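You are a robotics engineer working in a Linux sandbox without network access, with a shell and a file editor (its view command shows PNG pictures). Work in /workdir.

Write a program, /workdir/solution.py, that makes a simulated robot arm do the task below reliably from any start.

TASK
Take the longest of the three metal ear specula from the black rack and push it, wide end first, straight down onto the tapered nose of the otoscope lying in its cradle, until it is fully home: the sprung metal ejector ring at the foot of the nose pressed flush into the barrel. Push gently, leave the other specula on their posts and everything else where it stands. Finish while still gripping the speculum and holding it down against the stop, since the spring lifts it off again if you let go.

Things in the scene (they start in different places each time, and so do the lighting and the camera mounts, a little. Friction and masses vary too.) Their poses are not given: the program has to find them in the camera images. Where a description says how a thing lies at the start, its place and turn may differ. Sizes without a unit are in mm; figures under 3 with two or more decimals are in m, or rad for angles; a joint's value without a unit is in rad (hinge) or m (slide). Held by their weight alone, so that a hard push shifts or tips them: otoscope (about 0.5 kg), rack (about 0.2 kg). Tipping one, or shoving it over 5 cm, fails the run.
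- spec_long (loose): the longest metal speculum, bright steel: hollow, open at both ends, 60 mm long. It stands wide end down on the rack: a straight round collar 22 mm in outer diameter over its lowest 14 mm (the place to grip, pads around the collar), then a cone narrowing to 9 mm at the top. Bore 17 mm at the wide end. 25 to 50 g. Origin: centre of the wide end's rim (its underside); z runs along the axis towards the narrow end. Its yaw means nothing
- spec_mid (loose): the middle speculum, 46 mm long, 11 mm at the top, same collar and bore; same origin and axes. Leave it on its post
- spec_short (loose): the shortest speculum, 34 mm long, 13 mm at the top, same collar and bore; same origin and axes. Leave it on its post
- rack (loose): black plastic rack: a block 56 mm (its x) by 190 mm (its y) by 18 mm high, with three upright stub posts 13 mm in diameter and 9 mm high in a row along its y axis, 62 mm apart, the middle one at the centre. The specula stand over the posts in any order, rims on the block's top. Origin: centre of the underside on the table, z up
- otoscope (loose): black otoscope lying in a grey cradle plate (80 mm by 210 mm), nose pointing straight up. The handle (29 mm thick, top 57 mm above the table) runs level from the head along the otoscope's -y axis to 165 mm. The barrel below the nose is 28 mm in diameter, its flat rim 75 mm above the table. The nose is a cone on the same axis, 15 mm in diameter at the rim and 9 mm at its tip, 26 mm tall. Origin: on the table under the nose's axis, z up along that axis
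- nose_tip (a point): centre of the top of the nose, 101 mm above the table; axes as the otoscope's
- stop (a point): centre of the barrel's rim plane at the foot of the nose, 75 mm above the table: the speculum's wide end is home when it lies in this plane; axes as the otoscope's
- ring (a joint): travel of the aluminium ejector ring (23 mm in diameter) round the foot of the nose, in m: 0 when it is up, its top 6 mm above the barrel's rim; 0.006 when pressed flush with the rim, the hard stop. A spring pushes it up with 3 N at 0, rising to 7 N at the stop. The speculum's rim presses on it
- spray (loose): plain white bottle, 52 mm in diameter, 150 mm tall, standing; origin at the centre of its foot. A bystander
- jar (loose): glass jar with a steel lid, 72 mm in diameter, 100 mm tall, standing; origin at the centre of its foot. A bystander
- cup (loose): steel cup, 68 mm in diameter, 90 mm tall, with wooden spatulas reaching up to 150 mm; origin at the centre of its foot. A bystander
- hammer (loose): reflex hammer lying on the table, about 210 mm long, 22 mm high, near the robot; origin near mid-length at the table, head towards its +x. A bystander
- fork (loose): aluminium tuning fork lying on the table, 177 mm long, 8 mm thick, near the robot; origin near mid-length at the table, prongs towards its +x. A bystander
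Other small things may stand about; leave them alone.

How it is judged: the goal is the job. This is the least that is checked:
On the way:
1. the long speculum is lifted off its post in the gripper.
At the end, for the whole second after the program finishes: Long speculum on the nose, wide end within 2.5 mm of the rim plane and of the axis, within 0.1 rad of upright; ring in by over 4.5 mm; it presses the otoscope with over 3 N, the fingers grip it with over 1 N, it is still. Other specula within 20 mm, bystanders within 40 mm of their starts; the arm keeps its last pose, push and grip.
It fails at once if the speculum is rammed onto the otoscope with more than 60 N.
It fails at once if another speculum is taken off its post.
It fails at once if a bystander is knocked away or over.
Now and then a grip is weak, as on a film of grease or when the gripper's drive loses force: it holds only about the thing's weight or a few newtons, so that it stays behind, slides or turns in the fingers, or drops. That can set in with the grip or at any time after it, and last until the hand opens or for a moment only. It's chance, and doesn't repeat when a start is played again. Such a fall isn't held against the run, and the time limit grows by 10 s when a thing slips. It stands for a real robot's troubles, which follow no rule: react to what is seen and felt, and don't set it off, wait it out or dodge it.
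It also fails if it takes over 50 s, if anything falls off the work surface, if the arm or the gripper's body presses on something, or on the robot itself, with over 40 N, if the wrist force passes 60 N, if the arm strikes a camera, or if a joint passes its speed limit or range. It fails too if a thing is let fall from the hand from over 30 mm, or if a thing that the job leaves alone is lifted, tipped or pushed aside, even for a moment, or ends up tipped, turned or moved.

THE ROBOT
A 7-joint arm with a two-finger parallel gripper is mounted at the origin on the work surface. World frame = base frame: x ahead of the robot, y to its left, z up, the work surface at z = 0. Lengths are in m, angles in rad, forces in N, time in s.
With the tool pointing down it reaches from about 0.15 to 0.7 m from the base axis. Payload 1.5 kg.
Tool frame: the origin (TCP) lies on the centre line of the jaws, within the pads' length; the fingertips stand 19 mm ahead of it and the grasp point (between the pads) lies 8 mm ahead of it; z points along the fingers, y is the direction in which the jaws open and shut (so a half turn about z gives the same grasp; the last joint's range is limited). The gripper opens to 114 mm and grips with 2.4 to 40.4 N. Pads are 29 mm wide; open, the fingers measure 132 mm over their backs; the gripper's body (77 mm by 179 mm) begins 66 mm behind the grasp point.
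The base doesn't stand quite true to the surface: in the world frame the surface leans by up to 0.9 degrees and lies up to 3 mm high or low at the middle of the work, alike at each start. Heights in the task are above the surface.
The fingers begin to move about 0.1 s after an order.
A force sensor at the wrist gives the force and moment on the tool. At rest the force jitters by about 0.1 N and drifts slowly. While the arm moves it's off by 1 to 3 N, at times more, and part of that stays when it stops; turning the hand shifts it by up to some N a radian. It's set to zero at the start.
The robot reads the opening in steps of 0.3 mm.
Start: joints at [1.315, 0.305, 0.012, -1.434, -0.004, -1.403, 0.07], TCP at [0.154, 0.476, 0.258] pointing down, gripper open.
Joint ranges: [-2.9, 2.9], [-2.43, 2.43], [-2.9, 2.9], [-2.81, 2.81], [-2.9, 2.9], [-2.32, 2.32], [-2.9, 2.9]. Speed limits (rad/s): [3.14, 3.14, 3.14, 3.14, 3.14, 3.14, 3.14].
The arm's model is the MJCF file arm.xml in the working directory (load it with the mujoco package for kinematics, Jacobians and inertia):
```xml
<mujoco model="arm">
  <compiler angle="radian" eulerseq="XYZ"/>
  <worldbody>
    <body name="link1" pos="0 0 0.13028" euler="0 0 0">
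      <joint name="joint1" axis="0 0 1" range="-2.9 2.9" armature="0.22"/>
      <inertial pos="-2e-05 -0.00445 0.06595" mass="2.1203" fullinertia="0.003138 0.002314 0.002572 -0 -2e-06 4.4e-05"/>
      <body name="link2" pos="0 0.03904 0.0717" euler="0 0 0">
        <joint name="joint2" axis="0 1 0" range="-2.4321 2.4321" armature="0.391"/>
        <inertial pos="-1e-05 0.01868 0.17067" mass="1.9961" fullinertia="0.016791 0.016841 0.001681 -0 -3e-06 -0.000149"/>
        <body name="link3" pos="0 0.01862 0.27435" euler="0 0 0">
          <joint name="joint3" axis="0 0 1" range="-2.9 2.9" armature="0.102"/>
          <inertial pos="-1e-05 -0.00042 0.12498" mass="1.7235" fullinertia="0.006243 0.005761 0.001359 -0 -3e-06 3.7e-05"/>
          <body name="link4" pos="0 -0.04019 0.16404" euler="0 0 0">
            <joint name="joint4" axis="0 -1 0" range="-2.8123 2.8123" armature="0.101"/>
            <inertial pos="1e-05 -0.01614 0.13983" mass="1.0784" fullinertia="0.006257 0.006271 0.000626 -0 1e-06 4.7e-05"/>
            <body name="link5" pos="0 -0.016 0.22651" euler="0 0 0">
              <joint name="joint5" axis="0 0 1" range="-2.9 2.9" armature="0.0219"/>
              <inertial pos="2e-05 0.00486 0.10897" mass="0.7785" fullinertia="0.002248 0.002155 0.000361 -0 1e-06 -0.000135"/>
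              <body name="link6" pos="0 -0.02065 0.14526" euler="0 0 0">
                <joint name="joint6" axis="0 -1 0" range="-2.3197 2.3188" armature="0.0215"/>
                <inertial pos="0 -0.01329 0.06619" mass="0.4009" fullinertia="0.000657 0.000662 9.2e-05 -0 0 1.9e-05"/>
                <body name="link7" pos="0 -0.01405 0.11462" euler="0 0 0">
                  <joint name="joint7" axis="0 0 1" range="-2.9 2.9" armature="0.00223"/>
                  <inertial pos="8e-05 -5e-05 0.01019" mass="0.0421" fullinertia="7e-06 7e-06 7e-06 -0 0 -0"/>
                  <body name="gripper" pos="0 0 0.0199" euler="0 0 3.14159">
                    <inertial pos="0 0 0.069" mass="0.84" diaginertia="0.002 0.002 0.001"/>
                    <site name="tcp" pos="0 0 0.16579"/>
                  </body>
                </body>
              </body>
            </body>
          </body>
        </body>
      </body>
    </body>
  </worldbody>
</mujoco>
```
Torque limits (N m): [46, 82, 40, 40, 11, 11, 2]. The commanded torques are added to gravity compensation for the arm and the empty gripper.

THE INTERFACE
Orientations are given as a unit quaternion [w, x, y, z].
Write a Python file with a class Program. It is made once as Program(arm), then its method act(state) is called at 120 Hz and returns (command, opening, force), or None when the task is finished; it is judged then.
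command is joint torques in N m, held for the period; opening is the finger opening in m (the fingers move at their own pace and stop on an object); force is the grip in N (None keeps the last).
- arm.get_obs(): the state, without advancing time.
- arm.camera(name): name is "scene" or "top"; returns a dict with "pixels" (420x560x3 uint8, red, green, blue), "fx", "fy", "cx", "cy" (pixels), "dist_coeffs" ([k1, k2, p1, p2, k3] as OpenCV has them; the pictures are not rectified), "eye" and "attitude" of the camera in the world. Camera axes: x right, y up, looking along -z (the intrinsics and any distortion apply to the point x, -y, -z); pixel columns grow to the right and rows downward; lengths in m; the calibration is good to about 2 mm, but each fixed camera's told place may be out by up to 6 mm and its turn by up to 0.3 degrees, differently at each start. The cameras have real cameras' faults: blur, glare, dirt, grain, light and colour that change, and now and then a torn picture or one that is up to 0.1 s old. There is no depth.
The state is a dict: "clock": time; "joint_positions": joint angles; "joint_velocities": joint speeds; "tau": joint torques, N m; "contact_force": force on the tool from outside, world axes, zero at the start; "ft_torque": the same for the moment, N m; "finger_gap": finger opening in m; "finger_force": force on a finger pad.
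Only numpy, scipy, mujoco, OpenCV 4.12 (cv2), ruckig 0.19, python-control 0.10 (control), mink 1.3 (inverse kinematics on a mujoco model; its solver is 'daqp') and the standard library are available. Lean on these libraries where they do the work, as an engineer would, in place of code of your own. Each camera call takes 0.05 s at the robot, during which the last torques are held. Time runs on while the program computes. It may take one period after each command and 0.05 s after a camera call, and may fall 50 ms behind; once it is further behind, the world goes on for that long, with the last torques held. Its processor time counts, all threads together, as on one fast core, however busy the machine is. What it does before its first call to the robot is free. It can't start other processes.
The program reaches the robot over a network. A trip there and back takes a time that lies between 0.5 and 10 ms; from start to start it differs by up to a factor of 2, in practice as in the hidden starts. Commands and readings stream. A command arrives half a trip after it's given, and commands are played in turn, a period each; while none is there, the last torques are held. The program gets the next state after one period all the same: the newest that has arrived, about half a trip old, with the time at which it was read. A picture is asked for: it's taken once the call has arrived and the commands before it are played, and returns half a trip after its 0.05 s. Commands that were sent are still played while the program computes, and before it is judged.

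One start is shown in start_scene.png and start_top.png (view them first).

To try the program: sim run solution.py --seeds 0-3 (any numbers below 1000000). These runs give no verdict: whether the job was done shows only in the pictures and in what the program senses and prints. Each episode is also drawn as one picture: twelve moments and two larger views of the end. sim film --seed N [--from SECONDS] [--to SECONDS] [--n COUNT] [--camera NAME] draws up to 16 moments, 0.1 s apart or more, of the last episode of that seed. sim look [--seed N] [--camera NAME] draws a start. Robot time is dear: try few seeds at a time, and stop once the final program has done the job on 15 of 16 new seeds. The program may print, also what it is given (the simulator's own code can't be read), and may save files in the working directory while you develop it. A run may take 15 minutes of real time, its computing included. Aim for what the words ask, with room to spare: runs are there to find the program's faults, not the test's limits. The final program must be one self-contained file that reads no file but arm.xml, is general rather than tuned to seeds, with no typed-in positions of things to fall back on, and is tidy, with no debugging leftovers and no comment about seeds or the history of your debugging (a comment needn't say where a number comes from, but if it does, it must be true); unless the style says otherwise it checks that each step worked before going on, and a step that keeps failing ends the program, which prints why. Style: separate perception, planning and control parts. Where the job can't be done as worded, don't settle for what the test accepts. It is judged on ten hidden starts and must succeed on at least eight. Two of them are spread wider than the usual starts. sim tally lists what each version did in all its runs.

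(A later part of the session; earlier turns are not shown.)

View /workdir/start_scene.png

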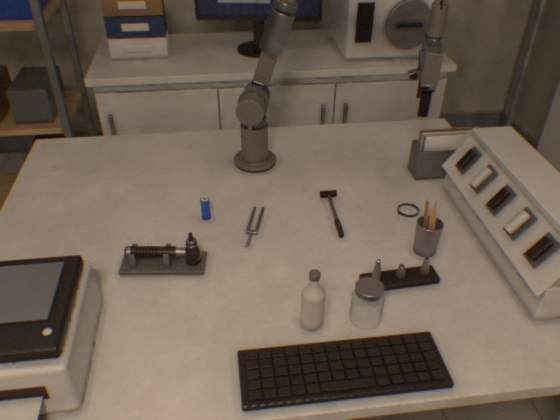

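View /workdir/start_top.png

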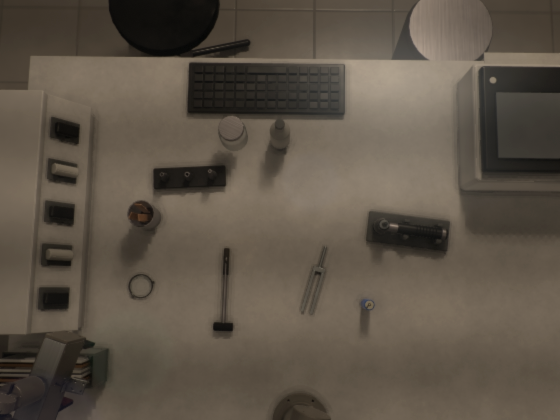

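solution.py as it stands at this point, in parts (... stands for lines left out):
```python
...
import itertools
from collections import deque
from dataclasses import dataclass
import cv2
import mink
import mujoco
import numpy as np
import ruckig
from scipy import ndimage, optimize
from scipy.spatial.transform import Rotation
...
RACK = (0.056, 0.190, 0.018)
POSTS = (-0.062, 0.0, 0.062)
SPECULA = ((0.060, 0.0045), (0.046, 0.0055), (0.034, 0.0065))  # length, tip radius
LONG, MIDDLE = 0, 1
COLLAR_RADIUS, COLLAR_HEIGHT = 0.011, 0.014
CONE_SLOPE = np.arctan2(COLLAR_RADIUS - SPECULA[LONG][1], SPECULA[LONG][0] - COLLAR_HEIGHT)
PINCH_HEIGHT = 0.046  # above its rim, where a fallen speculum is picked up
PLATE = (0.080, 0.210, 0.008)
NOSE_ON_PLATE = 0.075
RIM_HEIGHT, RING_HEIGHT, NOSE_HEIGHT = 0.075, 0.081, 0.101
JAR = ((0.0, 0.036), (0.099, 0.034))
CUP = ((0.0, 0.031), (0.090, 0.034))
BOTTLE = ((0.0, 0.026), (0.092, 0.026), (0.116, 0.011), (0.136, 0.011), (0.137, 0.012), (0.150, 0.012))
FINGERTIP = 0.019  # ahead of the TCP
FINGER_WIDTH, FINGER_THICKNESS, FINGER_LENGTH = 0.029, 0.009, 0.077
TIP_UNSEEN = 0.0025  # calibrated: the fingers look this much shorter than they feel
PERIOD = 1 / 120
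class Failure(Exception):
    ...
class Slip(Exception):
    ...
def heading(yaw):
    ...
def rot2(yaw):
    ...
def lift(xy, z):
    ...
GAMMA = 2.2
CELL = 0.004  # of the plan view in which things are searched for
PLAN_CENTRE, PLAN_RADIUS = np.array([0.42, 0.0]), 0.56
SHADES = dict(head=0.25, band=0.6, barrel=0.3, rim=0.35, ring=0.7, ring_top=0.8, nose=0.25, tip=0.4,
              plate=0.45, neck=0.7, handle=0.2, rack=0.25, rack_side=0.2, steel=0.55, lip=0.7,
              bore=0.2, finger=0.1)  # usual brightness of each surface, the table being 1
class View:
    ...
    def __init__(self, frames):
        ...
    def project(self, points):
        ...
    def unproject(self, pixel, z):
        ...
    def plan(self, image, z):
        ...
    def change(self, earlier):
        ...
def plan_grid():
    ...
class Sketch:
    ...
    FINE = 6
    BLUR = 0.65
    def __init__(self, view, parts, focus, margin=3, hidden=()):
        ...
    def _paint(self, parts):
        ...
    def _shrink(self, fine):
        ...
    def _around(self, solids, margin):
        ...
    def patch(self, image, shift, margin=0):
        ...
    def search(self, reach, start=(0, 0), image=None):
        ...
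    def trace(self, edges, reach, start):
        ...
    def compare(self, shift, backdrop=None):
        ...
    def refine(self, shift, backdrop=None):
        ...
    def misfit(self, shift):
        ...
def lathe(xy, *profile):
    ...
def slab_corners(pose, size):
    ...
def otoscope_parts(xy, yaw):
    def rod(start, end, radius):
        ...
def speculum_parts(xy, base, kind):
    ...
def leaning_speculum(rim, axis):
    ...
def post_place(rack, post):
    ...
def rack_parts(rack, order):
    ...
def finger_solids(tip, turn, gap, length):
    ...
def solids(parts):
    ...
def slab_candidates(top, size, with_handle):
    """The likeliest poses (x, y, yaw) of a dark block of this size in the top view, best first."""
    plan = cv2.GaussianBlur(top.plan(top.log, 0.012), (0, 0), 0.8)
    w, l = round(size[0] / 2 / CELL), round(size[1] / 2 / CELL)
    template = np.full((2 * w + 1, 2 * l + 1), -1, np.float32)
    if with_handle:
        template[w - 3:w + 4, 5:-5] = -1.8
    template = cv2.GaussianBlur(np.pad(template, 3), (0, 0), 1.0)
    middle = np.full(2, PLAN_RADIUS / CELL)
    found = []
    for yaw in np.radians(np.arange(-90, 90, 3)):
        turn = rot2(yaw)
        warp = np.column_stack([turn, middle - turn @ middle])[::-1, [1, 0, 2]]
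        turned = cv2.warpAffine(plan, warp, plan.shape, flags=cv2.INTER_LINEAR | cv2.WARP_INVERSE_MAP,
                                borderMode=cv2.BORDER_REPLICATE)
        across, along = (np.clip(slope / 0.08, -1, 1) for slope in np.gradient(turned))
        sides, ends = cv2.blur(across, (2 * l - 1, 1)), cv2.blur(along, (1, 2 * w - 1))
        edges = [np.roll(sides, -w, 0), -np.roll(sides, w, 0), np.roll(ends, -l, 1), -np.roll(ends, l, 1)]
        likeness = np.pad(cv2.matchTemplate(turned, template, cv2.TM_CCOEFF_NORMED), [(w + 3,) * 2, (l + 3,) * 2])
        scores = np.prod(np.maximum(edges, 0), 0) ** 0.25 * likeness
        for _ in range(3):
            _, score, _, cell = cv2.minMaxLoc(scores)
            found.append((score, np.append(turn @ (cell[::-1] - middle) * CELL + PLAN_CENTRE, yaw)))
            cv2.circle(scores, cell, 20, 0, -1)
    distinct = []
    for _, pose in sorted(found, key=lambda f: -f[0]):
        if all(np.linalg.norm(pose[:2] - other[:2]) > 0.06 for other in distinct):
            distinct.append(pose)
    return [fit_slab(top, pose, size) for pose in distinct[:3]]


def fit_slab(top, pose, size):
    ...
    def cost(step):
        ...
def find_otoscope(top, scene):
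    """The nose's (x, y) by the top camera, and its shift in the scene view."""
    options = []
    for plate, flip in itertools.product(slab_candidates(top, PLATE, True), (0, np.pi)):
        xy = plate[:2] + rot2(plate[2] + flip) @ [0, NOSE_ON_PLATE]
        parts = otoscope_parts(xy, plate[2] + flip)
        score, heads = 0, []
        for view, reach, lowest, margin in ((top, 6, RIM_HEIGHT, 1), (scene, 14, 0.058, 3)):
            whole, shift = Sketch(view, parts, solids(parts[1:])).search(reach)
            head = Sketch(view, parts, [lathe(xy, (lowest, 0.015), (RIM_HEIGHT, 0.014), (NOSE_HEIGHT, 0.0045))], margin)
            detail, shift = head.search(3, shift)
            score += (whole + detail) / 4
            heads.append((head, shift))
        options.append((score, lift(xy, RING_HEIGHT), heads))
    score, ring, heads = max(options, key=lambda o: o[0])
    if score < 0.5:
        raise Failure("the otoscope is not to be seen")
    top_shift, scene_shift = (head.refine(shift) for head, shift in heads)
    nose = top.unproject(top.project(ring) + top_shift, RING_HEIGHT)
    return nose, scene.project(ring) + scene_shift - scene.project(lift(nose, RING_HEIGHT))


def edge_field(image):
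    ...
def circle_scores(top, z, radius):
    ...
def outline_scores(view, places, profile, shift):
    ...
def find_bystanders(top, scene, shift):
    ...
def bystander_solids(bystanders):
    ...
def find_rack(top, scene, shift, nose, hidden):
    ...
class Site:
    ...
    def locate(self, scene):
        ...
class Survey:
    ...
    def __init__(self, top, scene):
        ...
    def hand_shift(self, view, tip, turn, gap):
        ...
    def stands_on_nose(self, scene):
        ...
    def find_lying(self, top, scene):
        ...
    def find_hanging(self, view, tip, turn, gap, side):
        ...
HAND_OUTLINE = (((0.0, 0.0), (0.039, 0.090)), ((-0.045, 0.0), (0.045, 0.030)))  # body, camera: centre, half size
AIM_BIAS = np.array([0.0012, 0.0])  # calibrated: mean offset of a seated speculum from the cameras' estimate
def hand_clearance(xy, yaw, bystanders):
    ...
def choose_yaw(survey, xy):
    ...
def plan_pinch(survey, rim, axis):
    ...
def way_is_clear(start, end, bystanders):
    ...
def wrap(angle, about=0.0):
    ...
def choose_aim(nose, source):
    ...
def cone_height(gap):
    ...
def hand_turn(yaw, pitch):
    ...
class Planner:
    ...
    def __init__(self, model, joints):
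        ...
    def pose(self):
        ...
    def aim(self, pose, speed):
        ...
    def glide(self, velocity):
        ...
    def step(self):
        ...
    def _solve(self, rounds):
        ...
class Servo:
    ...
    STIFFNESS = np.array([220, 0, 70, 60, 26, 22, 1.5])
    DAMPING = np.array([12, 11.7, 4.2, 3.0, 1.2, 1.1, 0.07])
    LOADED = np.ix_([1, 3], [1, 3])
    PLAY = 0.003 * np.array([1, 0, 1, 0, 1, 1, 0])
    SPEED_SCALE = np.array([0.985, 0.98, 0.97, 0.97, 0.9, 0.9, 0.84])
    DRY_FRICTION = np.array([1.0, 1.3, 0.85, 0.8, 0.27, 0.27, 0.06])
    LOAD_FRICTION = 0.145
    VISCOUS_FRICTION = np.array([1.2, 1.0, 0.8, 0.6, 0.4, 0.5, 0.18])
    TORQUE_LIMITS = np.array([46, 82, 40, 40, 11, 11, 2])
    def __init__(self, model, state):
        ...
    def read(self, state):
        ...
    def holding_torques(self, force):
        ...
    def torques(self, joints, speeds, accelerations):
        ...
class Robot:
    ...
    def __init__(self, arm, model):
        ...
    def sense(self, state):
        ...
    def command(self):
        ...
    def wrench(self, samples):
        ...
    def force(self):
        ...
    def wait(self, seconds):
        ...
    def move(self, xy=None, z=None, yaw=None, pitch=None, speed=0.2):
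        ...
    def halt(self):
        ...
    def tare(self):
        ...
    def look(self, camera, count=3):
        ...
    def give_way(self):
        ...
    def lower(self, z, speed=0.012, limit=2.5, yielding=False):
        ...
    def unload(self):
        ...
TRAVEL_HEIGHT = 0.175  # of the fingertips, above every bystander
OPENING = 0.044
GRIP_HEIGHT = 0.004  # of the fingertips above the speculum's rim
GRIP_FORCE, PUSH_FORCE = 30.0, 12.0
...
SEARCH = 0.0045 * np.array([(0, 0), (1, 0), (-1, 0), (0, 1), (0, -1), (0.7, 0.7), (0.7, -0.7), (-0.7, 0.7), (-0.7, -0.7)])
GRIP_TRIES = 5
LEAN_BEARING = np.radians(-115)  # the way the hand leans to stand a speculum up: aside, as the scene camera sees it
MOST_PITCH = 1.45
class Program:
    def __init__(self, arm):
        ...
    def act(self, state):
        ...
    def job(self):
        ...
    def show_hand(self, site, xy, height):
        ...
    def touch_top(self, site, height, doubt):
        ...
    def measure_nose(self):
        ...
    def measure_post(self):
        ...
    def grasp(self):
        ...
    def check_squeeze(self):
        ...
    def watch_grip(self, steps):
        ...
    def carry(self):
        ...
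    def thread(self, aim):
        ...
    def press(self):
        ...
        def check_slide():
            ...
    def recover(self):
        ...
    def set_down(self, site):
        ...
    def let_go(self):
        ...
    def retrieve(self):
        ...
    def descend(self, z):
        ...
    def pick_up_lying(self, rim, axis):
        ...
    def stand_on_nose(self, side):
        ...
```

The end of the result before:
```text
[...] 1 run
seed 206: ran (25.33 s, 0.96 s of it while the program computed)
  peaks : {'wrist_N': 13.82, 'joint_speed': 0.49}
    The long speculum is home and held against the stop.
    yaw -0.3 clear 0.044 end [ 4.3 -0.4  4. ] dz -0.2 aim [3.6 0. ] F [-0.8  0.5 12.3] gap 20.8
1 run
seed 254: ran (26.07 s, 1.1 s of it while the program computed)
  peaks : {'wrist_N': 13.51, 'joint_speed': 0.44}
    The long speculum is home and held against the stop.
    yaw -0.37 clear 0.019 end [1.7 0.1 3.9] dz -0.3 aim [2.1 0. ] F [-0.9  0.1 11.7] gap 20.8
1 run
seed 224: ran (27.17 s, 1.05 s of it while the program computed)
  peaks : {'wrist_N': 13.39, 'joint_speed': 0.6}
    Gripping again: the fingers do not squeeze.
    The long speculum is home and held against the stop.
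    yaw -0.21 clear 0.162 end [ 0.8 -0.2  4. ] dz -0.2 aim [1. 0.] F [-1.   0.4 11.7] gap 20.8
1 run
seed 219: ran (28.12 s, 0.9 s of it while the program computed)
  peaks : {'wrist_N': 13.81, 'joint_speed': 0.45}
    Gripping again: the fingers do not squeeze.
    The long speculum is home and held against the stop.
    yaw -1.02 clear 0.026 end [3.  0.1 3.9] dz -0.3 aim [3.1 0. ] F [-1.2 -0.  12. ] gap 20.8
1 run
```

```bash
cd /workdir; cat > t14.py <<'E'
from solution import *
import pickle,glob
A=[]
for fn in sorted(glob.glob('data/cap*.pkl')):
    d=pickle.load(open(fn,'rb')); top,scene=View(d['top']),View(d['scene']); O=[]
    E={top:edge_field(top.log),scene:edge_field(scene.log)}
    for k,(plate, flip) in enumerate(itertools.product(slab_candidates(top, PLATE, True), (0, np.pi))):
        xy = plate[:2] + rot2(plate[2] + flip) @ [0, NOSE_ON_PLATE]; parts = otoscope_parts(xy, plate[2] + flip); r=[]
        for view, reach, lowest, margin in ((top, 6, RIM_HEIGHT, 1), (scene, 14, 0.058, 3)):
            whole, shift = Sketch(view, parts, solids(parts[1:])).search(reach)
            head = Sketch(view, parts, [lathe(xy, (lowest, 0.015), (RIM_HEIGHT, 0.014), (NOSE_HEIGHT, 0.0045))], margin)
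            r+=[whole,head.search(3, shift)[0],Sketch(view,parts,solids(parts)).search(2,shift)[0],Sketch(view,parts,solids(parts[1:]),margin=1).search(2,shift)[0]]
        O.append(r+[*xy])
    O=np.array(O); A.append(O)
    if any(x in fn for x in('245','235','256')): print(fn); print(O.round(2))
A=np.array(A); tr=A[:,:,[0,2,3,4,5,6,7]].sum(2).argmax(1)
def ev(w):
    S=A[:,:,:8]@np.array(w)/sum(w); t=S[np.arange(len(S)),tr].copy(); S[np.arange(len(S)),tr]=-1; print(w,np.sort(t-S.max(1))[:4].round(3),t.min().round(2))
for w in np.eye(8): ev(w.tolist())
for w in ([0,0,0,1,0,0,0,1],[0,0,0,1,0,1,0,1],[0,0,0,2,0,1,0,1],[0,0,0,1,0,1,1,0],[0,0,1,1,0,1,1,1],[0,0,0,2,0,1,2,0]): ev(w)
E
python t14.py
```

```text
data/cap235.pkl
[[ 0.72  0.3   0.85  0.73  0.83  0.93  0.81  0.75  0.68 -0.07]
 [ 0.66  0.8   0.81  0.55  0.61  0.6   0.65  0.48  0.74 -0.2 ]
 [ 0.34  0.09  0.63  0.35  0.76  0.77  0.65  0.68  0.52  0.1 ]
 [ 0.31  0.15  0.67  0.28  0.7   0.67  0.61  0.61  0.47 -0.04]
 [ 0.65  0.75  0.6   0.42  0.44  0.64  0.33  0.4   0.9   0.28]
 [ 0.56  0.76  0.52  0.36  0.47  0.51  0.38  0.45  0.9   0.13]]
data/cap245.pkl
[[ 0.59  0.46  0.75  0.62  0.87  0.91  0.9   0.81  0.43 -0.13]
 [ 0.44  0.49  0.67  0.37  0.59  0.64  0.65  0.46  0.4  -0.28]
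 [ 0.56  0.62  0.79  0.4   0.7   0.77  0.63  0.63  0.48  0.3 ]
 [ 0.49  0.13  0.8   0.48  0.64  0.62  0.61  0.56  0.44  0.15]
 [ 0.65  0.74  0.6   0.42  0.75  0.66  0.47  0.64  0.89  0.28]
 [ 0.59  0.75  0.61  0.43  0.76  0.64  0.5   0.69  0.89  0.13]]
data/cap256.pkl
[[ 0.56  0.71  0.73  0.57  0.81  0.91  0.82  0.71  0.51 -0.27]
 [ 0.52  0.62  0.64  0.43  0.61  0.65  0.66  0.51  0.47 -0.42]
 [ 0.61  0.65  0.77  0.41  0.71  0.73  0.61  0.64  0.5   0.37]
 [ 0.45  0.32  0.76  0.4   0.7   0.62  0.63  0.63  0.5   0.22]
 [ 0.67  0.73  0.61  0.44  0.47  0.64  0.36  0.41  0.89  0.28]
 [ 0.63  0.73  0.56  0.44  0.51  0.52  0.42  0.48  0.89  0.13]]
[1.0, 0.0, 0.0, 0.0, 0.0, 0.0, 0.0, 0.0] [-0.151 -0.115 -0.06  -0.035] 0.52
[0.0, 1.0, 0.0, 0.0, 0.0, 0.0, 0.0, 0.0] [-0.494 -0.375 -0.355 -0.324] 0.3
[0.0, 0.0, 1.0, 0.0, 0.0, 0.0, 0.0, 0.0] [-0.042 -0.035 -0.009  0.003] 0.69
[0.0, 0.0, 0.0, 1.0, 0.0, 0.0, 0.0, 0.0] [0.003 0.08  0.085 0.106] 0.54
[0.0, 0.0, 0.0, 0.0, 1.0, 0.0, 0.0, 0.0] [-0.06   0.044  0.052  0.054] 0.74
[0.0, 0.0, 0.0, 0.0, 0.0, 1.0, 0.0, 0.0] [-0.106 -0.02   0.067  0.073] 0.69
[0.0, 0.0, 0.0, 0.0, 0.0, 0.0, 1.0, 0.0] [-0.04   0.018  0.106  0.109] 0.64
[0.0, 0.0, 0.0, 0.0, 0.0, 0.0, 0.0, 1.0] [-0.012  0.022  0.032  0.046] 0.64
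[0, 0, 0, 1, 0, 0, 0, 1] [0.107 0.111 0.115 0.132] 0.64
[0, 0, 0, 1, 0, 1, 0, 1] [0.105 0.108 0.119 0.131] 0.7
[0, 0, 0, 2, 0, 1, 0, 1] [0.123 0.136 0.142 0.156] 0.67
[0, 0, 0, 1, 0, 1, 1, 0] [0.087 0.104 0.143 0.148] 0.69
[0, 0, 1, 1, 0, 1, 1, 1] [0.063 0.088 0.117 0.136] 0.72
[0, 0, 0, 2, 0, 1, 2, 0] [0.09  0.124 0.128 0.17 ] 0.67
```

```bash
cd /workdir; python - <<'E'
s=open('solution.py').read()
i=s.index("        score, heads = 0, []"); j=s.index("    nose = top.unproject(top.project(ring)")
s=s[:i]+'''        above, top_shift = Sketch(top, parts, solids(parts[1:]), margin=1).search(6)
        aside, scene_shift = Sketch(scene, parts, solids(parts[1:]), margin=1).search(14)
        head = Sketch(scene, parts, [lathe(xy, (0.058, 0.015), (RIM_HEIGHT, 0.014), (NOSE_HEIGHT, 0.0045))])
        detail, scene_shift = head.search(3, scene_shift)
        options.append(((2 * above + aside + detail) / 4, xy, parts, head, top_shift, scene_shift))
    score, xy, parts, head, top_shift, scene_shift = max(options, key=lambda o: o[0])
    if score < 0.5:
        raise Failure("the otoscope is not to be seen")
    crown = Sketch(top, parts, [lathe(xy, (RIM_HEIGHT, 0.015), (NOSE_HEIGHT, 0.0045))], margin=1)
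    top_shift, scene_shift = crown.refine(crown.search(2, top_shift)[1]), head.refine(scene_shift)
    ring = lift(xy, RING_HEIGHT)
'''+s[j:]
s=s.replace('''        if all(np.linalg.norm(pose[:2] - other[:2]) > 0.06 for other in distinct):''','''        if np.linalg.norm(pose[:2]) < 0.85 and all(np.linalg.norm(pose[:2] - other[:2]) > 0.06 for other in distinct):''')
open('solution.py','w').write(s)
E
python t13.py; awk 'length>120{print FILENAME": "FNR": "length}' solution.py; wc -l solution.py; sed -n '330,2000p' solution.py | head -420
```

```bash
cd /workdir; sed -n '750,2000p' solution.py
```

```text
id_margin [('run46', 6.687), ('cap210', 7.073), ('run210', 21.217), ('cap245', 42.22), ('run48', 44.676)]
oto [('cap252', 0.669), ('run42', 0.674), ('run113', 0.682), ('cap256', 0.69), ('cap211', 0.691)]
oto_margin [('cap256', 0.112), ('run20', 0.13), ('run38', 0.131), ('run113', 0.132), ('cap211', 0.141)]
rack [('run45', 1.329), ('run46', 1.407), ('run103', 1.477), ('cap204', 1.512), ('run0', 1.586)]
rack_margin [('run45', 0.202), ('run46', 0.301), ('cap204', 0.348), ('run103', 0.37), ('run0', 0.459)]
shiftdiff [('run207', -2.801), ('cap207', -2.737), ('cap222', -2.454), ('cap259', -2.307), ('run37', -2.279)]
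clear [('run257', 0.005), ('cap257', 0.005), ('cap259', 0.012), ('run259', 0.012), ('cap254', 0.019)]
reach [('cap224', -0.709), ('run224', -0.709), ('run12', -0.701), ('run14', -0.701), ('run43', -0.693)]
shift [('run103', -7.694), ('run110', -7.609), ('run109', -7.416), ('run105', -5.976), ('run114', -5.815)]
solution.py: 176: 130
solution.py: 188: 121
solution.py: 501: 121
solution.py: 597: 121
solution.py: 602: 126
solution.py: 642: 131
solution.py: 644: 131
solution.py: 731: 122
solution.py: 808: 122
solution.py: 953: 123
1106 solution.py
            pixels = top.project([line + 0.002 * normal, line - 0.002 * normal])
            outer, inner = ndimage.map_coordinates(smooth, [pixels[..., 1], pixels[..., 0]], order=1)
            total += np.mean(inner - outer)
        return total

    options = dict(initial_simplex=np.vstack([np.zeros(3), 2 * np.eye(3)]), xatol=0.05, fatol=1)
    return pose + optimize.minimize(cost, np.zeros(3), method="Nelder-Mead", options=options).x * units


def find_otoscope(top, scene):
    """The nose's (x, y) by the top camera, and its shift in the scene view."""
    options = []
    for plate, flip in itertools.product(slab_candidates(top, PLATE, True), (0, np.pi)):
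        xy = plate[:2] + rot2(plate[2] + flip) @ [0, NOSE_ON_PLATE]
        parts = otoscope_parts(xy, plate[2] + flip)
        above, top_shift = Sketch(top, parts, solids(parts[1:]), margin=1).search(6)
        aside, scene_shift = Sketch(scene, parts, solids(parts[1:]), margin=1).search(14)
        head = Sketch(scene, parts, [lathe(xy, (0.058, 0.015), (RIM_HEIGHT, 0.014), (NOSE_HEIGHT, 0.0045))])
        detail, scene_shift = head.search(3, scene_shift)
        options.append(((2 * above + aside + detail) / 4, xy, parts, head, top_shift, scene_shift))
    score, xy, parts, head, top_shift, scene_shift = max(options, key=lambda o: o[0])
    if score < 0.5:
        raise Failure("the otoscope is not to be seen")
    crown = Sketch(top, parts, [lathe(xy, (RIM_HEIGHT, 0.015), (NOSE_HEIGHT, 0.0045))], margin=1)
    top_shift, scene_shift = crown.refine(crown.search(2, top_shift)[1]), head.refine(scene_shift)
    ring = lift(xy, RING_HEIGHT)
    nose = top.unproject(top.project(ring) + top_shift, RING_HEIGHT)
    return nose, scene.project(ring) + scene_shift - scene.project(lift(nose, RING_HEIGHT))


def edge_field(image):
    """Edge direction as a complex number of twice its angle, whose size nears 1 on any clear edge."""
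    down, right = np.gradient(cv2.GaussianBlur(image, (0, 0), 0.7))
    return (down + 1j * right) ** 2 / (down ** 2 + right ** 2 + 0.012 ** 2)


def circle_scores(top, z, radius):
    """For each place of the plan grid, how well a level circle about it lies along edges."""
    field = edge_field(top.plan(top.log, z))
    steps = np.arange(-12, 13) * CELL
    offset = steps[:, None] + 1j * steps
    band = np.exp(-0.5 * ((abs(offset) - radius) / 0.002) ** 2)
    kernel = band * np.exp(2j * np.angle(offset)) / band.sum()
    return cv2.filter2D(field.real, -1, kernel.real) + cv2.filter2D(field.imag, -1, kernel.imag)


def outline_scores(view, places, profile, shift):
    """For each place, how well the sides and the top of an upright round thing lie along edges."""
    field = edge_field(view.log)
    z = np.linspace(0.015, profile[-1][0] - 0.003, 16)
    radius = np.interp(z, *zip(*profile))[:, None]
    sight = places - view.eye[:2]
    side = (sight[:, ::-1] * [-1, 1] / np.linalg.norm(sight, axis=1, keepdims=True))[:, None]
    curves = [lift(places[:, None] + sign * radius * side, z) for sign in (1, -1)]
    curves.append(lift(places, 0.0)[:, None] + lathe(np.zeros(2), profile[-1])[::2])
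    scores = []
    for curve in curves:
        pixels = np.float32(view.project(curve) + shift)
        tangent = np.gradient(pixels[..., 1] + 1j * pixels[..., 0], axis=1)
        real, imag = (cv2.remap(part, pixels, None, cv2.INTER_LINEAR) for part in (field.real, field.imag))
        scores.append((-(real + 1j * imag) * tangent.conj() / tangent).real.mean(1))
    return (np.sum(scores, 0) + np.min(scores, 0)) / 4


def find_bystanders(top, scene, shift):
    """(place, profile) of the jar, the cup and the bottle."""
    grid = plan_grid()
    near = np.linalg.norm(grid, axis=-1) < 0.9
    found = []
    for profile, circles in ((JAR, JAR[1:]), (CUP, CUP[1:]), (BOTTLE, (BOTTLE[1], BOTTLE[-1]))):
        above = cv2.dilate(np.mean([circle_scores(top, *circle) for circle in circles], 0), np.ones((3, 3)))
        likely = near & (above > np.quantile(above, 0.88))
        for xy, _ in found:
            likely &= np.linalg.norm(grid - xy, axis=-1) > 0.055
        scores = outline_scores(scene, grid[likely], profile, shift) + 0.5 * above[likely]
        found.append((grid[likely][scores.argmax()], profile))
    return found


def bystander_solids(bystanders):
    return [lathe(xy, *pair) for xy, profile in bystanders for pair in itertools.pairwise(profile)]


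def find_rack(top, scene, shift, nose, hidden):
    """The posts' places by the top camera, likeliest for the long speculum first, and their shift in the scene view."""
    options = []
    for pose in slab_candidates(top, RACK, False):
        if np.linalg.norm(pose[:2] - nose) > 0.1:
            parts = rack_parts(pose, [MIDDLE] * 3)
            above, _ = Sketch(top, parts, solids(parts)).search(1)
            aside, at = Sketch(scene, parts, solids(parts), hidden=hidden).search(4, shift)
            options.append((above + aside, pose, at))
    score, rack, shift = max(options, key=lambda o: o[0], default=(0, None, None))
    if score < 0.9:
        raise Failure("the rack is not to be seen")
    focus = solids(rack_parts(rack, [LONG] * 3))
    orders = list(itertools.permutations(range(3)))
    aside = [Sketch(scene, rack_parts(rack, order), focus, hidden=hidden) for order in orders]
    shifts = [sketch.refine(shift) for sketch in aside]
    above = [Sketch(top, rack_parts(rack, order), focus[2:], margin=1) for order in orders]
    misfits = [side.misfit(at) + 2 * plan.misfit(plan.refine((0, 0)))
               for side, at, plan in zip(aside, shifts, above)]
    ranking = np.argsort(misfits)
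    posts = dict.fromkeys(orders[i].index(LONG) for i in ranking)
    return [post_place(rack, post) for post in posts], shifts[ranking[0]]


@dataclass
class Site:
    """A place of work: the axis of a thing, and the height of the table under it."""
    seen: np.ndarray  # (x, y) by the top camera
    level: float  # height above the table at which a speculum's rim rests here
    pixel: np.ndarray  # of the axis at that level, in the scene view
    floor: float = 0.0
    hand_shift: np.ndarray = None  # of the fingers in the scene view, when near this site
    xy: np.ndarray = None  # in the arm's coordinates

    def locate(self, scene):
        self.xy = scene.unproject(self.pixel - self.hand_shift, self.floor + self.level)


class Survey:
    """What the cameras show at the start."""

    def __init__(self, top, scene):
        self.top, self.scene = top, scene
        nose, shift = find_otoscope(top, scene)
        self.nose = Site(nose, RING_HEIGHT, scene.project(lift(nose, RING_HEIGHT)) + shift)
        self.bystanders = find_bystanders(top, scene, shift)
        places, self.rack_shift = find_rack(top, scene, shift, nose, bystander_solids(self.bystanders))
        self.posts = [Site(xy, RACK[2], scene.project(lift(xy, RACK[2])) + self.rack_shift) for xy in places]

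    def hand_shift(self, view, tip, turn, gap):
        """How far the fingers appear off their computed place in a new scene view; None if they are not seen."""
        parts = [("finger", solid) for solid in finger_solids(tip, turn, gap, FINGER_LENGTH)]
        sketch = Sketch(view, parts, finger_solids(tip, turn, gap, 0.030))
        score, shift = sketch.search(12, image=np.exp(np.minimum(view.log - self.scene.log, 0.2)))
        return sketch.refine(shift, self.scene) if score > 0.6 else None

    def stands_on_nose(self, scene):
        """Whether a new scene view shows something where a speculum would rise above the nose."""
        upper = lathe(self.nose.seen, (NOSE_HEIGHT + 0.006, 0.007), (RING_HEIGHT + 0.055, 0.004))
        sketch = Sketch(scene, [], [upper], margin=0)
        shift = self.nose.pixel - scene.project(lift(self.nose.seen, self.nose.level))
        return sketch.patch(scene.change(self.scene), shift)[sketch.region].mean() > 0.4

    def find_lying(self, top, scene):
        """(rim's centre, axis) of the long speculum if new views show it lying on the table, else None."""
        above, aside, grid = top.change(self.top), scene.change(self.scene), plan_grid()
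        table = self.top.grey > 0.55 * np.median(self.top.grey)
        blobs = cv2.GaussianBlur(top.plan(above * table, COLLAR_RADIUS), (0, 0), 2.0)
        blobs[(np.linalg.norm(grid, axis=-1) > 0.8) | (np.linalg.norm(grid - self.posts[0].seen, axis=-1) > 0.45)] = 0
        options = []
        for _ in range(3):
            _, strength, _, cell = cv2.minMaxLoc(blobs)
            cv2.circle(blobs, cell, 10, 0, -1)
            if strength < 0.4:
                break
            for yaw in np.radians(np.arange(0, 360, 8)):
                axis = np.append(np.cos(CONE_SLOPE) * heading(yaw), -np.sin(CONE_SLOPE))
                rim = lift(grid[cell[::-1]] - 0.022 * axis[:2], COLLAR_RADIUS)
                body = leaning_speculum(rim, axis)
                score, shift = Sketch(top, [("steel", body)], [body], margin=4).search(6, image=1 - above)
                move = lift(top.unproject(top.project(rim) + shift, rim[2]) - rim[:2], 0.0)
                sketch = Sketch(scene, [("steel", body + move)], [body + move], margin=4)
                second, _ = sketch.search(1, self.rack_shift, 1 - aside)
                options.append((score + 0.6 * second, rim + move, axis))
        score, rim, axis = max(options, key=lambda o: o[0], default=(0, None, None))
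        return (rim, axis) if score > 0.9 else None

    def find_hanging(self, view, tip, turn, gap, side):
        """For a speculum pinched at one side of the pads: its rim's centre, and the pitch to add to stand it upright."""
        up, along = np.array([0, 0, 1.0]), np.cross([0, 0, 1.0], turn[:, 1])
        fingers = finger_solids(tip, turn, gap, FINGER_LENGTH)
        pinch = tip + turn @ [side * 0.011, 0, -0.002]
        edges, options = edge_field(np.log((view.grey + 0.1) / (self.scene.grey + 0.1))), []
        for lean in np.radians(np.arange(-72, 73, 4)):
            axis = np.cos(lean) * up + np.sin(lean) * along
            rim = pinch - PINCH_HEIGHT * axis
            body = leaning_speculum(rim, axis)
            sketch = Sketch(view, [("steel", body)], [body], hidden=fingers)
            score, shift = sketch.trace(edges, 4, self.nose.hand_shift)
            options.append((score, lean, rim, shift))
        score, lean, rim, shift = max(options, key=lambda o: o[0])
        if score < 14:
            raise Failure("the scene camera does not show how the speculum hangs")
        plane = np.array([along, up])
        per_metre = (view.project(rim + 0.001 * plane) - view.project(rim)).T / 0.001
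        return rim + np.linalg.solve(per_metre, shift - self.nose.hand_shift) @ plane, -lean


# ---------------------------------------------------------------------------------------------
# Planning
# ---------------------------------------------------------------------------------------------

HAND_OUTLINE = (((0.0, 0.0), (0.039, 0.090)), ((-0.045, 0.0), (0.045, 0.030)))  # body, camera: centre, half size
AIM_BIAS = np.array([0.0012, 0.0])  # calibrated: mean offset of a seated speculum from the cameras' estimate


def hand_clearance(xy, yaw, bystanders):
    """The least level distance between the gripper's body at this pose and a bystander."""
    return min(np.linalg.norm(np.maximum(abs((place - xy) @ rot2(yaw) - centre) - half, 0)) - profile[0][1]
               for place, profile in bystanders for centre, half in np.array(HAND_OUTLINE))


def choose_yaw(survey, xy):
    """A hand yaw that keeps clear of the bystanders and shows both fingers to the scene camera."""
    sight = survey.scene.eye[:2] - xy
    facing = np.arctan2(sight[1], sight[0])
    yaw = max(facing + np.radians(np.arange(-90, 90, 5)),
              key=lambda yaw: min(hand_clearance(xy, yaw, survey.bystanders), 0.025) - 0.006 * abs(yaw - facing))
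    if hand_clearance(xy, yaw, survey.bystanders) < -0.005:
        raise Failure("the bystanders leave the hand no room at the rack")
    return yaw


def plan_pinch(survey, rim, axis):
    """Place and yaw of the hand for pinching a lying speculum's narrow end with one side of the pads,
    and which side (1 or -1 along the tool's x) that is."""
    pinch = (rim + PINCH_HEIGHT * axis)[:2]
    bearing = np.arctan2(pinch[1], pinch[0])
    tall = [*survey.bystanders, (survey.nose.seen, ((0.0, 0.012),))]
    for skew, side in itertools.product((0, 0.2, -0.2, 0.4, -0.4), (1, -1)):
        yaw = wrap(np.arctan2(-side * axis[1], -side * axis[0]) + skew, bearing)
        xy = pinch - side * FINGER_WIDTH / 2 * heading(yaw)
        if abs(yaw - bearing) < 2.0 and hand_clearance(xy, yaw, tall) > 0.004 and 0.2 < np.linalg.norm(xy) < 0.74:
            return xy, yaw, side
    raise Failure("the speculum fell where the hand cannot get at it")


def way_is_clear(start, end, bystanders):
    """Whether the fingers can go straight from one place to another below the bystanders' tops."""
    way = np.linspace(start, end, 50)
    return all(np.linalg.norm(way - place, axis=1).min() > profile[0][1] + 0.045 for place, profile in bystanders)


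def wrap(angle, about=0.0):
    return (angle - about + np.pi) % (2 * np.pi) - np.pi + about


def choose_aim(nose, source):
    """Where to hold the hand over the nose. The scene camera is weak in depth (x), so the top camera's
    measure of the way from the speculum to the nose counts there too."""
    by_top = source.xy + nose.seen - source.seen
    return nose.xy + (by_top - nose.xy) * [0.4, 0.0] + AIM_BIAS


def cone_height(gap):
    """How far above the long speculum's rim the fingers hold its cone, given their gap (the pads give a little)."""
    length, tip = SPECULA[LONG]
    return np.interp(gap + 0.001, [2 * tip, 2 * COLLAR_RADIUS], [length, COLLAR_HEIGHT])


def hand_turn(yaw, pitch):
    """The tool's axes: pointing down, then pitched about the jaws' line and yawed."""
    return Rotation.from_euler("ZY", [yaw, pitch]).as_matrix() * [1, -1, -1]


class Planner:
    """Smooth motion of the hand's pose (fingertip x, y, z, yaw, pitch), turned into joint motion."""

    def __init__(self, model, joints):
        self.configuration = mink.Configuration(model, joints)
        self.hand = mink.FrameTask("tcp", "site", position_cost=1.0, orientation_cost=0.3)
        self.elbow = mink.PostureTask(model, cost=np.eye(7)[2])
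        self.elbow.set_target(np.zeros(7))
        self.limits = [mink.ConfigurationLimit(model, min_distance_from_limits=0.05),
                       mink.VelocityLimit(model, {model.joint(i).name: 1.3 for i in range(7)})]  # for each of two rounds
        start = self.configuration.get_transform_frame_to_world("tcp", "site")
        turn = start.rotation().as_matrix()
        self.generator = ruckig.Ruckig(5, PERIOD)
        self.input, self.output = ruckig.InputParameter(5), ruckig.OutputParameter(5)
        self.input.current_position = [*(start.translation() + FINGERTIP * turn[:, 2]), np.arctan2(turn[1, 0], turn[0, 0]), 0]
        self.input.synchronization = ruckig.Synchronization.Phase
        self.arrived = False
        self.aim(self.pose, 0.1)
        self.joints, self.speeds = self._solve(6), np.zeros(7)

    @property
    def pose(self):
        return np.array(self.input.current_position)

    def aim(self, pose, speed):
        """Head for a pose in a straight line."""
        self.input.control_interface = ruckig.ControlInterface.Position
        self.input.target_position, self.input.target_velocity = list(pose), [0.0] * 5
        self.input.max_velocity = [speed] * 3 + [1.6, 1.2]
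        acceleration = min(0.2 + 3 * speed, 1.2)
        self.input.max_acceleration = [acceleration] * 3 + [4.0, 3.0]
        self.input.max_jerk = [7 * acceleration] * 3 + [25.0, 20.0]
        self.arrived = False

    def glide(self, velocity):
        """Move at a velocity (x, y, z) until told otherwise."""
        self.input.control_interface = ruckig.ControlInterface.Velocity
        self.input.target_velocity = [*velocity, 0.0, 0.0]
        self.input.max_acceleration = [0.6] * 3 + [4.0, 3.0]
        self.input.max_jerk = [15.0] * 3 + [25.0, 20.0]

    def step(self):
        """Joint positions, speeds and accelerations for the next period."""
        self.arrived = self.generator.update(self.input, self.output) == ruckig.Result.Finished
        self.output.pass_to_input(self.input)
        joints = self._solve(2)
        speeds = (joints - self.joints) / PERIOD
        accelerations = (speeds - self.speeds) / PERIOD
        self.joints, self.speeds = joints, speeds
        return joints, speeds, accelerations

    def _solve(self, rounds):
        pose = self.pose
        turn = hand_turn(*pose[3:])
        self.hand.set_target(mink.SE3.from_rotation_and_translation(mink.SO3.from_matrix(turn), pose[:3] - FINGERTIP * turn[:, 2]))
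        for _ in range(rounds):
            velocity = mink.solve_ik(self.configuration, [self.hand, self.elbow], PERIOD, "daqp", damping=1e-4, limits=self.limits)
            self.configuration.integrate_inplace(velocity, PERIOD)
        return self.configuration.q.copy()


# ---------------------------------------------------------------------------------------------
# Control
# ---------------------------------------------------------------------------------------------

class Servo:
    """Joint servo for gears with friction, spring and play.

    Angles are read at the links and speeds at the motors. Shoulder and elbow, which gravity keeps
    on one side of their play, are servoed at the link; the others at the motor, since feeding back
    a link that floats in its play makes it hunt.
    """
    STIFFNESS = np.array([220, 0, 70, 60, 26, 22, 1.5])
    DAMPING = np.array([12, 11.7, 4.2, 3.0, 1.2, 1.1, 0.07])
    LOADED = np.ix_([1, 3], [1, 3])
    PLAY = 0.003 * np.array([1, 0, 1, 0, 1, 1, 0])
    SPEED_SCALE = np.array([0.985, 0.98, 0.97, 0.97, 0.9, 0.9, 0.84])
    DRY_FRICTION = np.array([1.0, 1.3, 0.85, 0.8, 0.27, 0.27, 0.06])
    LOAD_FRICTION = 0.145
    VISCOUS_FRICTION = np.array([1.2, 1.0, 0.8, 0.6, 0.4, 0.5, 0.18])
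    TORQUE_LIMITS = np.array([46, 82, 40, 40, 11, 11, 2])

    def __init__(self, model, state):
        self.model, self.data = model, mujoco.MjData(model)
        self.clock, self.joints = state["clock"], state["joint_positions"]
        self.link_speeds, self.motor_speeds, self.slack, self.integral = np.zeros((4, 7))

    def read(self, state):
        """Take in a state; returns the fingertip point and the tool's axes."""
        elapsed = state["clock"] - self.clock
        if elapsed > 0:
            motor_speeds = state["joint_velocities"] / self.SPEED_SCALE
            self.link_speeds = (state["joint_positions"] - self.joints) / elapsed
            drift = (motor_speeds + self.motor_speeds) / 2 - self.link_speeds - 1.5 * self.slack
            self.slack = np.clip(self.slack + drift * PERIOD, -self.PLAY, self.PLAY)
            self.clock, self.joints, self.motor_speeds = state["clock"], state["joint_positions"], motor_speeds
        self.data.qpos[:] = self.joints
        mujoco.mj_forward(self.model, self.data)
        turn = self.data.site("tcp").xmat.reshape(3, 3).copy()
        return self.data.site("tcp").xpos + FINGERTIP * turn[:, 2], turn

    def holding_torques(self, force):
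        """The torques that just balance a force on the tool."""
        jacobian = np.zeros((3, 7))
        mujoco.mj_jacSite(self.model, self.data, jacobian, None, self.data.site("tcp").id)
        return -jacobian.T @ force

    def torques(self, joints, speeds, accelerations):
        inertia = np.zeros((7, 7))
        for row, unit in zip(inertia, np.eye(7)):
            mujoco.mj_mulM(self.model, self.data, row, unit)
        stiffness, link_damping = np.diag(self.STIFFNESS), np.zeros((7, 7))
        stiffness[self.LOADED] += 400 * inertia[self.LOADED]
        link_damping[self.LOADED] = 28 * (inertia - np.diag(self.model.dof_armature))[self.LOADED]
        friction = self.DRY_FRICTION + self.LOAD_FRICTION * abs(self.data.qfrc_bias)
        error = joints - self.joints - self.slack
        self.integral = np.clip(self.integral + stiffness @ error * PERIOD, -0.4 * friction, 0.4 * friction)
        torques = (inertia @ accelerations + stiffness @ error + self.integral
                   + self.DAMPING * (speeds - self.motor_speeds) + link_damping @ (speeds - self.link_speeds)
                   + 0.92 * friction * np.tanh((speeds + 3.5 * error) / 0.0025) + self.VISCOUS_FRICTION * speeds)
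        return np.clip(torques, -self.TORQUE_LIMITS, self.TORQUE_LIMITS)


class Robot:
    """The arm's senses and basic moves. Moves are generators that yield once a period."""

    def __init__(self, arm, model):
        self.arm = arm
        state = arm.get_obs()
        self.servo = Servo(model, state)
        self.planner = Planner(model, state["joint_positions"])
        self.opening, self.grip = state["finger_gap"], 10.0
        self.load = None
        self.wrenches = deque(maxlen=24)
        self.zero = np.zeros(6)
        self.sense(state)

    def sense(self, state):
        self.gap, self.squeeze = state["finger_gap"], state["finger_force"]
        self.tip, self.turn = self.servo.read(state)
        self.wrenches.append(np.concatenate([state["contact_force"], state["ft_torque"]]))

    def command(self):
        torques = self.servo.torques(*self.planner.step()) if self.load is None else self.servo.holding_torques(self.load)
        return torques, self.opening, self.grip

    def wrench(self, samples):
        return np.mean(list(self.wrenches)[-samples:], 0) - self.zero

    @property
    def force(self):
        return self.wrench(5)[:3]

    def wait(self, seconds):
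        for _ in range(round(seconds / PERIOD)):
            yield

    def move(self, xy=None, z=None, yaw=None, pitch=None, speed=0.2):
        """Go straight to a pose; what is not given stays as it is."""
        pose = self.planner.pose
        for index, value in ((slice(2), xy), (2, z), (3, yaw), (4, pitch)):
            if value is not None:
```

```text
                pose[index] = value
        self.planner.aim(pose, speed)
        while not self.planner.arrived:
            yield

    def halt(self):
        self.planner.glide(np.zeros(3))
        yield
        while not self.planner.arrived:
            yield

    def tare(self):
        yield from self.wait(0.3)
        self.zero = np.mean(self.wrenches, 0)

    def look(self, camera, count=3):
        """Take pictures while the gears' friction holds the arm still."""
        yield from self.wait(0.25)
        self.load = np.zeros(3)
        yield from self.wait(0.1)
        view = View([self.arm.camera(camera) for _ in range(count)])
        self.sense(self.arm.get_obs())
        self.load = None
        return view

    def give_way(self):
        """The level velocity that eases a sideways load on the hand."""
        side = self.force[:2]
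        size = np.linalg.norm(side) + 1e-9
        return side / size * np.clip(0.003 * (size - 1.0), 0, 0.008)

    def lower(self, z, speed=0.012, limit=2.5, yielding=False):
        """Go down to height z or until something pushes back; returns whether something did."""
        while self.force[2] < limit and self.planner.pose[2] > z:
            self.planner.glide([*(self.give_way() if yielding else (0, 0)), -speed])
            yield
        touched = self.force[2] >= limit
        yield from self.halt()
        return touched

    def unload(self):
        """Rise a little, until nothing pushes the hand up any more."""
        highest = self.tip[2] + 0.012
        while self.force[2] > 1.2 and self.tip[2] < highest:
            self.planner.glide([0, 0, 0.012])
            yield
        yield from self.halt()


# ---------------------------------------------------------------------------------------------
# The job
# ---------------------------------------------------------------------------------------------

TRAVEL_HEIGHT = 0.175  # of the fingertips, above every bystander
OPENING = 0.044
GRIP_HEIGHT = 0.004  # of the fingertips above the speculum's rim
GRIP_FORCE, PUSH_FORCE = 30.0, 12.0
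# Places to try over the nose; kept so close together that the speculum cannot slide down outside it.
SEARCH = 0.0045 * np.array([(0, 0), (1, 0), (-1, 0), (0, 1), (0, -1), (0.7, 0.7), (0.7, -0.7), (-0.7, 0.7), (-0.7, -0.7)])
GRIP_TRIES = 5
LEAN_BEARING = np.radians(-115)  # the way the hand leans to stand a speculum up: aside, as the scene camera sees it
MOST_PITCH = 1.45


class Program:
    def __init__(self, arm):
        self.robot = Robot(arm, mujoco.MjModel.from_xml_path("arm.xml"))
        self.home = self.robot.planner.pose
        self.survey = self.post = self.yaw = self.aim = None
        self.source = None  # the site where the speculum last stood
        self.hold = self.held_gap = None  # while it is held: fingertips' height above its rim, fingers' gap
        self.steps = self.job()

    def act(self, state):
        self.robot.sense(state)
        try:
            next(self.steps)
        except StopIteration:
            return None
        except Failure as failure:
            print(f"Giving up: {failure}.")
            return None
        return self.robot.command()

    def job(self):
        top = yield from self.robot.look("top", 5)
        scene = yield from self.robot.look("scene", 5)
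        self.survey = survey = Survey(top, scene)
        self.yaw = choose_yaw(survey, survey.posts[0].seen)
        yield from self.measure_nose()
        self.source = self.post = yield from self.measure_post()
        self.aim = choose_aim(survey.nose, self.post)
        for attempt in range(GRIP_TRIES):
            try:
                if attempt:
                    yield from self.recover()
                yield from self.grasp()
                if self.source is self.post:
                    yield from self.watch_grip(self.carry())
                yield from self.watch_grip(self.press())
                print("The long speculum is home and held against the stop.")
                return
            except Slip as slip:
                print(f"Gripping again: {slip}.")
        raise Failure("the grip keeps failing")

    # Measuring the two sites

    def show_hand(self, site, xy, height):
        """Hover over a site and measure where the scene camera sees the fingers."""
        robot = self.robot
        robot.opening = OPENING
        yield from robot.move(xy, site.floor + TRAVEL_HEIGHT, self.yaw, speed=0.45)
        for rise in (0.0, 0.015, 0.030):
            yield from robot.move(z=site.floor + height + rise)
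            view = yield from robot.look("scene")
            site.hand_shift = self.survey.hand_shift(view, robot.tip, robot.turn, robot.gap)
            if site.hand_shift is not None:
                site.locate(self.survey.scene)
                return
        raise Failure("the scene camera does not show the fingers")

    def touch_top(self, site, height, doubt):
        """Fix a site by touching, with shut fingers, a tip at this height above the table; False if there is none."""
        robot = self.robot
        robot.opening = 0.0
        yield from robot.move(site.xy, speed=0.05)
        yield from robot.move(z=site.floor + height + doubt, speed=0.1)
        yield from robot.tare()
        if not (yield from robot.lower(site.floor + height - doubt)):
            return False
        yield from robot.wait(0.1)
        site.floor = robot.tip[2] - height
        site.locate(self.survey.scene)
        return True

    def measure_nose(self):
        nose = self.survey.nose
        yield from self.show_hand(nose, nose.seen, NOSE_HEIGHT + 0.025)
        if not (yield from self.touch_top(nose, NOSE_HEIGHT, 0.012)):
            raise Failure("the fingers did not meet the nose")

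    def measure_post(self):
        """Find by touch the post whose speculum is the long one, and lower the open fingers around it."""
        robot, nose = self.robot, self.survey.nose
        top = RACK[2] + SPECULA[LONG][0]
        for post in self.survey.posts:
            yield from robot.move(z=nose.floor + TRAVEL_HEIGHT)
            post.floor, self.yaw = nose.floor, choose_yaw(self.survey, post.seen)
            by_top = post.seen + nose.xy - nose.seen
            yield from self.show_hand(post, by_top, top + 0.020)
            if np.linalg.norm(post.xy - by_top) > 0.012:
                raise Failure("the two cameras do not agree on the speculum's place")
            if (yield from self.touch_top(post, top, 0.008)):
                yield from robot.move(z=post.floor + top + 0.004, speed=0.05)
                yield from self.let_go()
                yield from robot.move(post.xy, post.floor + post.level + GRIP_HEIGHT + 0.003, speed=0.1)
                return post
            print("That speculum is not the long one; trying another post.")
        raise Failure("no post holds the long speculum")

    # Fitting the speculum

    def grasp(self):
        """Close the fingers, which stand open around the speculum, on its collar."""
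        robot, site = self.robot, self.source
        yield from robot.move(z=site.floor + site.level + GRIP_HEIGHT, speed=0.05)
        yield from robot.move(site.xy, speed=0.03)
        robot.opening, robot.grip = 0.030, 5.0
        yield from robot.tare()
        for opening in np.linspace(0.030, 0.016, 70):
            robot.opening = opening
            robot.planner.glide([*robot.give_way(), 0])
            yield
        robot.opening, robot.grip = 0.0, GRIP_FORCE
        for _ in robot.wait(0.3):
            robot.planner.glide([*robot.give_way(), 0])
            yield
        yield from robot.halt()
        self.hold, self.held_gap = robot.tip[2] - site.floor - site.level, robot.gap
        if abs(robot.gap - 2 * COLLAR_RADIUS) > 0.0025:
            yield from self.let_go()
            raise Slip("the collar is not between the pads")
        self.check_squeeze()

    def check_squeeze(self):
        if self.robot.squeeze < GRIP_FORCE / 2:
            raise Slip("the fingers do not squeeze")

    def watch_grip(self, steps):
        """Run a move, but break off if the fingers close further: the speculum is sliding out of them."""
        for _ in steps:
            if self.robot.gap < self.held_gap - 0.0012:
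                raise Slip("the speculum slid down in the fingers")
            yield

    def carry(self):
        """Take the speculum off its post and over the nose's tip."""
        robot, survey = self.robot, self.survey
        clear_of_post = self.post.floor + self.post.level + self.hold + 0.018
        if robot.tip[2] < clear_of_post:
            yield from robot.move(z=clear_of_post, speed=0.05)
        low = way_is_clear(robot.tip[:2], self.aim, survey.bystanders)
        yield from robot.move(z=survey.nose.floor + self.hold + (NOSE_HEIGHT + 0.012 if low else TRAVEL_HEIGHT), speed=0.3)
        yield from robot.move(self.aim, speed=0.4)
        yield from self.thread(self.aim)

    def thread(self, aim):
        """Get the speculum's mouth over the nose's tip, trying nearby places if its rim lands on the tip."""
        robot = self.robot
        level = self.survey.nose.floor + NOSE_HEIGHT + self.hold
        for offset in SEARCH:
            yield from robot.move(z=level + 0.005)
            yield from robot.move(aim + offset, speed=0.03)
            yield from robot.tare()
            yield from robot.lower(level - 0.008, yielding=True)
            if robot.tip[2] < level - 0.005:
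                return
            print("The rim met the nose's tip; trying beside it.")
        raise Failure("the speculum does not go over the nose")

    def press(self):
        """Push the speculum down to the stop, and check by the hand's height and push that it is there."""
        robot = self.robot
        seated = self.survey.nose.floor + RIM_HEIGHT + self.hold

        def check_slide():
            if robot.tip[2] < seated - 0.0018:
                raise Slip("the speculum slid up in the fingers")

        for _ in robot.wait(6.0):
            speed = np.clip(0.002 * (robot.force[2] - PUSH_FORCE - 1), -0.010, 0.005)
            robot.planner.glide([*robot.give_way(), speed])
            yield
            check_slide()
            if robot.wrench(20)[2] > PUSH_FORCE - 0.5:
                break
        yield from robot.halt()
        robot.load = np.array([0, 0, PUSH_FORCE])
        height = robot.tip[2]
        yield from robot.wait(0.4)
        check_slide()
        self.check_squeeze()
        if robot.tip[2] > seated + 0.0008:
            raise Slip("the hand stopped too high for the speculum to be surely home")
        if robot.wrench(20)[2] < PUSH_FORCE - 3 or abs(robot.tip[2] - height) > 0.0004:
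            raise Slip("the push does not hold")

    # After a slip

    def recover(self):
        """Get the speculum standing on its post or on the nose, with the fingers open around it."""
        robot, nose, post = self.robot, self.survey.nose, self.post
        robot.load = None
        yield from robot.halt()
        yield from robot.wait(0.25)
        if not 2 * SPECULA[LONG][1] - 0.002 < robot.gap < 2 * COLLAR_RADIUS + 0.003:
            yield from self.retrieve()
            return
        if robot.gap < self.held_gap - 0.0012:
            self.hold, self.held_gap = cone_height(robot.gap), robot.gap
        rim = robot.tip[2] - self.hold
        if np.linalg.norm(robot.tip[:2] - post.xy) < 0.006 and rim < post.floor + post.level + 0.008:
            yield from self.set_down(post)
            return
        if np.linalg.norm(robot.tip[:2] - nose.xy) > 0.012 or rim > nose.floor + NOSE_HEIGHT - 0.004:
            yield from self.watch_grip(self.carry())
        yield from self.set_down(nose)

    def set_down(self, site):
        """Rest the speculum at a site and let go, with no load on the ring's spring to throw it."""
        robot = self.robot
        level = site.floor + site.level + self.hold
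        if robot.tip[2] > level + 0.002:
            yield from robot.lower(level, yielding=True)
        if site is self.survey.nose:
            if robot.tip[2] - self.hold > site.floor + NOSE_HEIGHT - 0.005:
                raise Failure("the speculum is not far enough onto the nose to be let go")
            yield from robot.unload()
        yield from self.let_go()
        self.source = site

    def let_go(self):
        self.robot.opening = OPENING
        yield from self.robot.wait(0.45)

    def retrieve(self):
        """Look for a speculum that has left the fingers, and bring the open fingers back around it."""
        robot, survey = self.robot, self.survey
        robot.opening = OPENING
        yield from robot.move(z=self.home[2], speed=0.3)
        yield from robot.move(self.home[:2], *self.home[2:], speed=0.5)
        top = yield from robot.look("top", 5)
        scene = yield from robot.look("scene", 5)
        if lying := survey.find_lying(top, scene):
            side = yield from self.pick_up_lying(*lying)
            yield from self.watch_grip(self.stand_on_nose(side))
            yield from self.set_down(survey.nose)
            yield from robot.move(z=survey.nose.floor + TRAVEL_HEIGHT)
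            yield from robot.move(pitch=0.0)
        else:
            self.source = survey.nose if survey.stands_on_nose(scene) else self.post
        site = self.source
        rim = site.floor + site.level
        yield from robot.move(site.xy, site.floor + TRAVEL_HEIGHT, self.yaw, speed=0.45)
        yield from robot.move(z=rim + SPECULA[LONG][0] + 0.005)
        yield from self.descend(rim + GRIP_HEIGHT + 0.006)

    def descend(self, z):
        """Lower the open fingers around a speculum that may not be quite where it is thought to be."""
        yield from self.robot.tare()
        if (yield from self.robot.lower(z, speed=0.045, limit=4.0)):
            raise Failure("something is in the fingers' way at the fallen speculum")

    def pick_up_lying(self, rim, axis):
        """Pinch the narrow end lightly and lift, so that the wide end swings down.

        Returns the side (1 or -1) of the tool's x axis on which the wide end is.
        """
        robot, post = self.robot, self.post
        xy, yaw, side = plan_pinch(self.survey, rim, axis)
        robot.opening = 0.034
        yield from robot.move(xy + post.xy - post.seen, TRAVEL_HEIGHT, yaw, speed=0.5)
        yield from robot.move(z=post.floor + 0.068)
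        yield from self.descend(post.floor + 0.015)
        touched = yield from robot.lower(post.floor - 0.006)
        table = robot.tip[2]
        if not touched or table > post.floor + 0.005:
            raise Failure("the fingers did not meet the table beside the fallen speculum")
        yield from robot.move(z=table + 0.002, speed=0.03)
        robot.opening, robot.grip = 0.0, 2.4
        yield from robot.wait(0.6)
        self.held_gap = 2 * SPECULA[LONG][1] - 0.001
        yield from self.watch_grip(robot.move(z=table + 0.060, speed=0.08))
        return side

    def stand_on_nose(self, side):
        """Pitch the hand until the hanging speculum is upright, then put its mouth over the nose's tip."""
        robot, nose = self.robot, self.survey.nose
        height = nose.floor + TRAVEL_HEIGHT + 0.030
        yield from robot.move(z=height)
        robot.grip = 10.0
        yield from robot.move(nose.xy, yaw=wrap(LEAN_BEARING + (side < 0) * np.pi), speed=0.3)
        yield from robot.move(z=nose.floor + TRAVEL_HEIGHT, pitch=0.8 * side)
        for tries_left in (2, 1, 0):
            view = yield from robot.look("scene")
            rim, turn_by = self.survey.find_hanging(view, robot.tip, robot.turn, robot.gap, side)
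            pitch = np.clip(robot.planner.pose[4] + turn_by, -MOST_PITCH, MOST_PITCH)
            if abs(pitch - robot.planner.pose[4]) < 0.13 or not tries_left:
                break
            yield from robot.move(pitch=pitch)
        if abs(turn_by) > 0.4:
            raise Failure("the fallen speculum cannot be turned upright")
        self.hold = robot.tip[2] - rim[2]
        aim = nose.xy + robot.tip[:2] - rim[:2]
        yield from robot.move(aim)
        yield from self.thread(aim)
```

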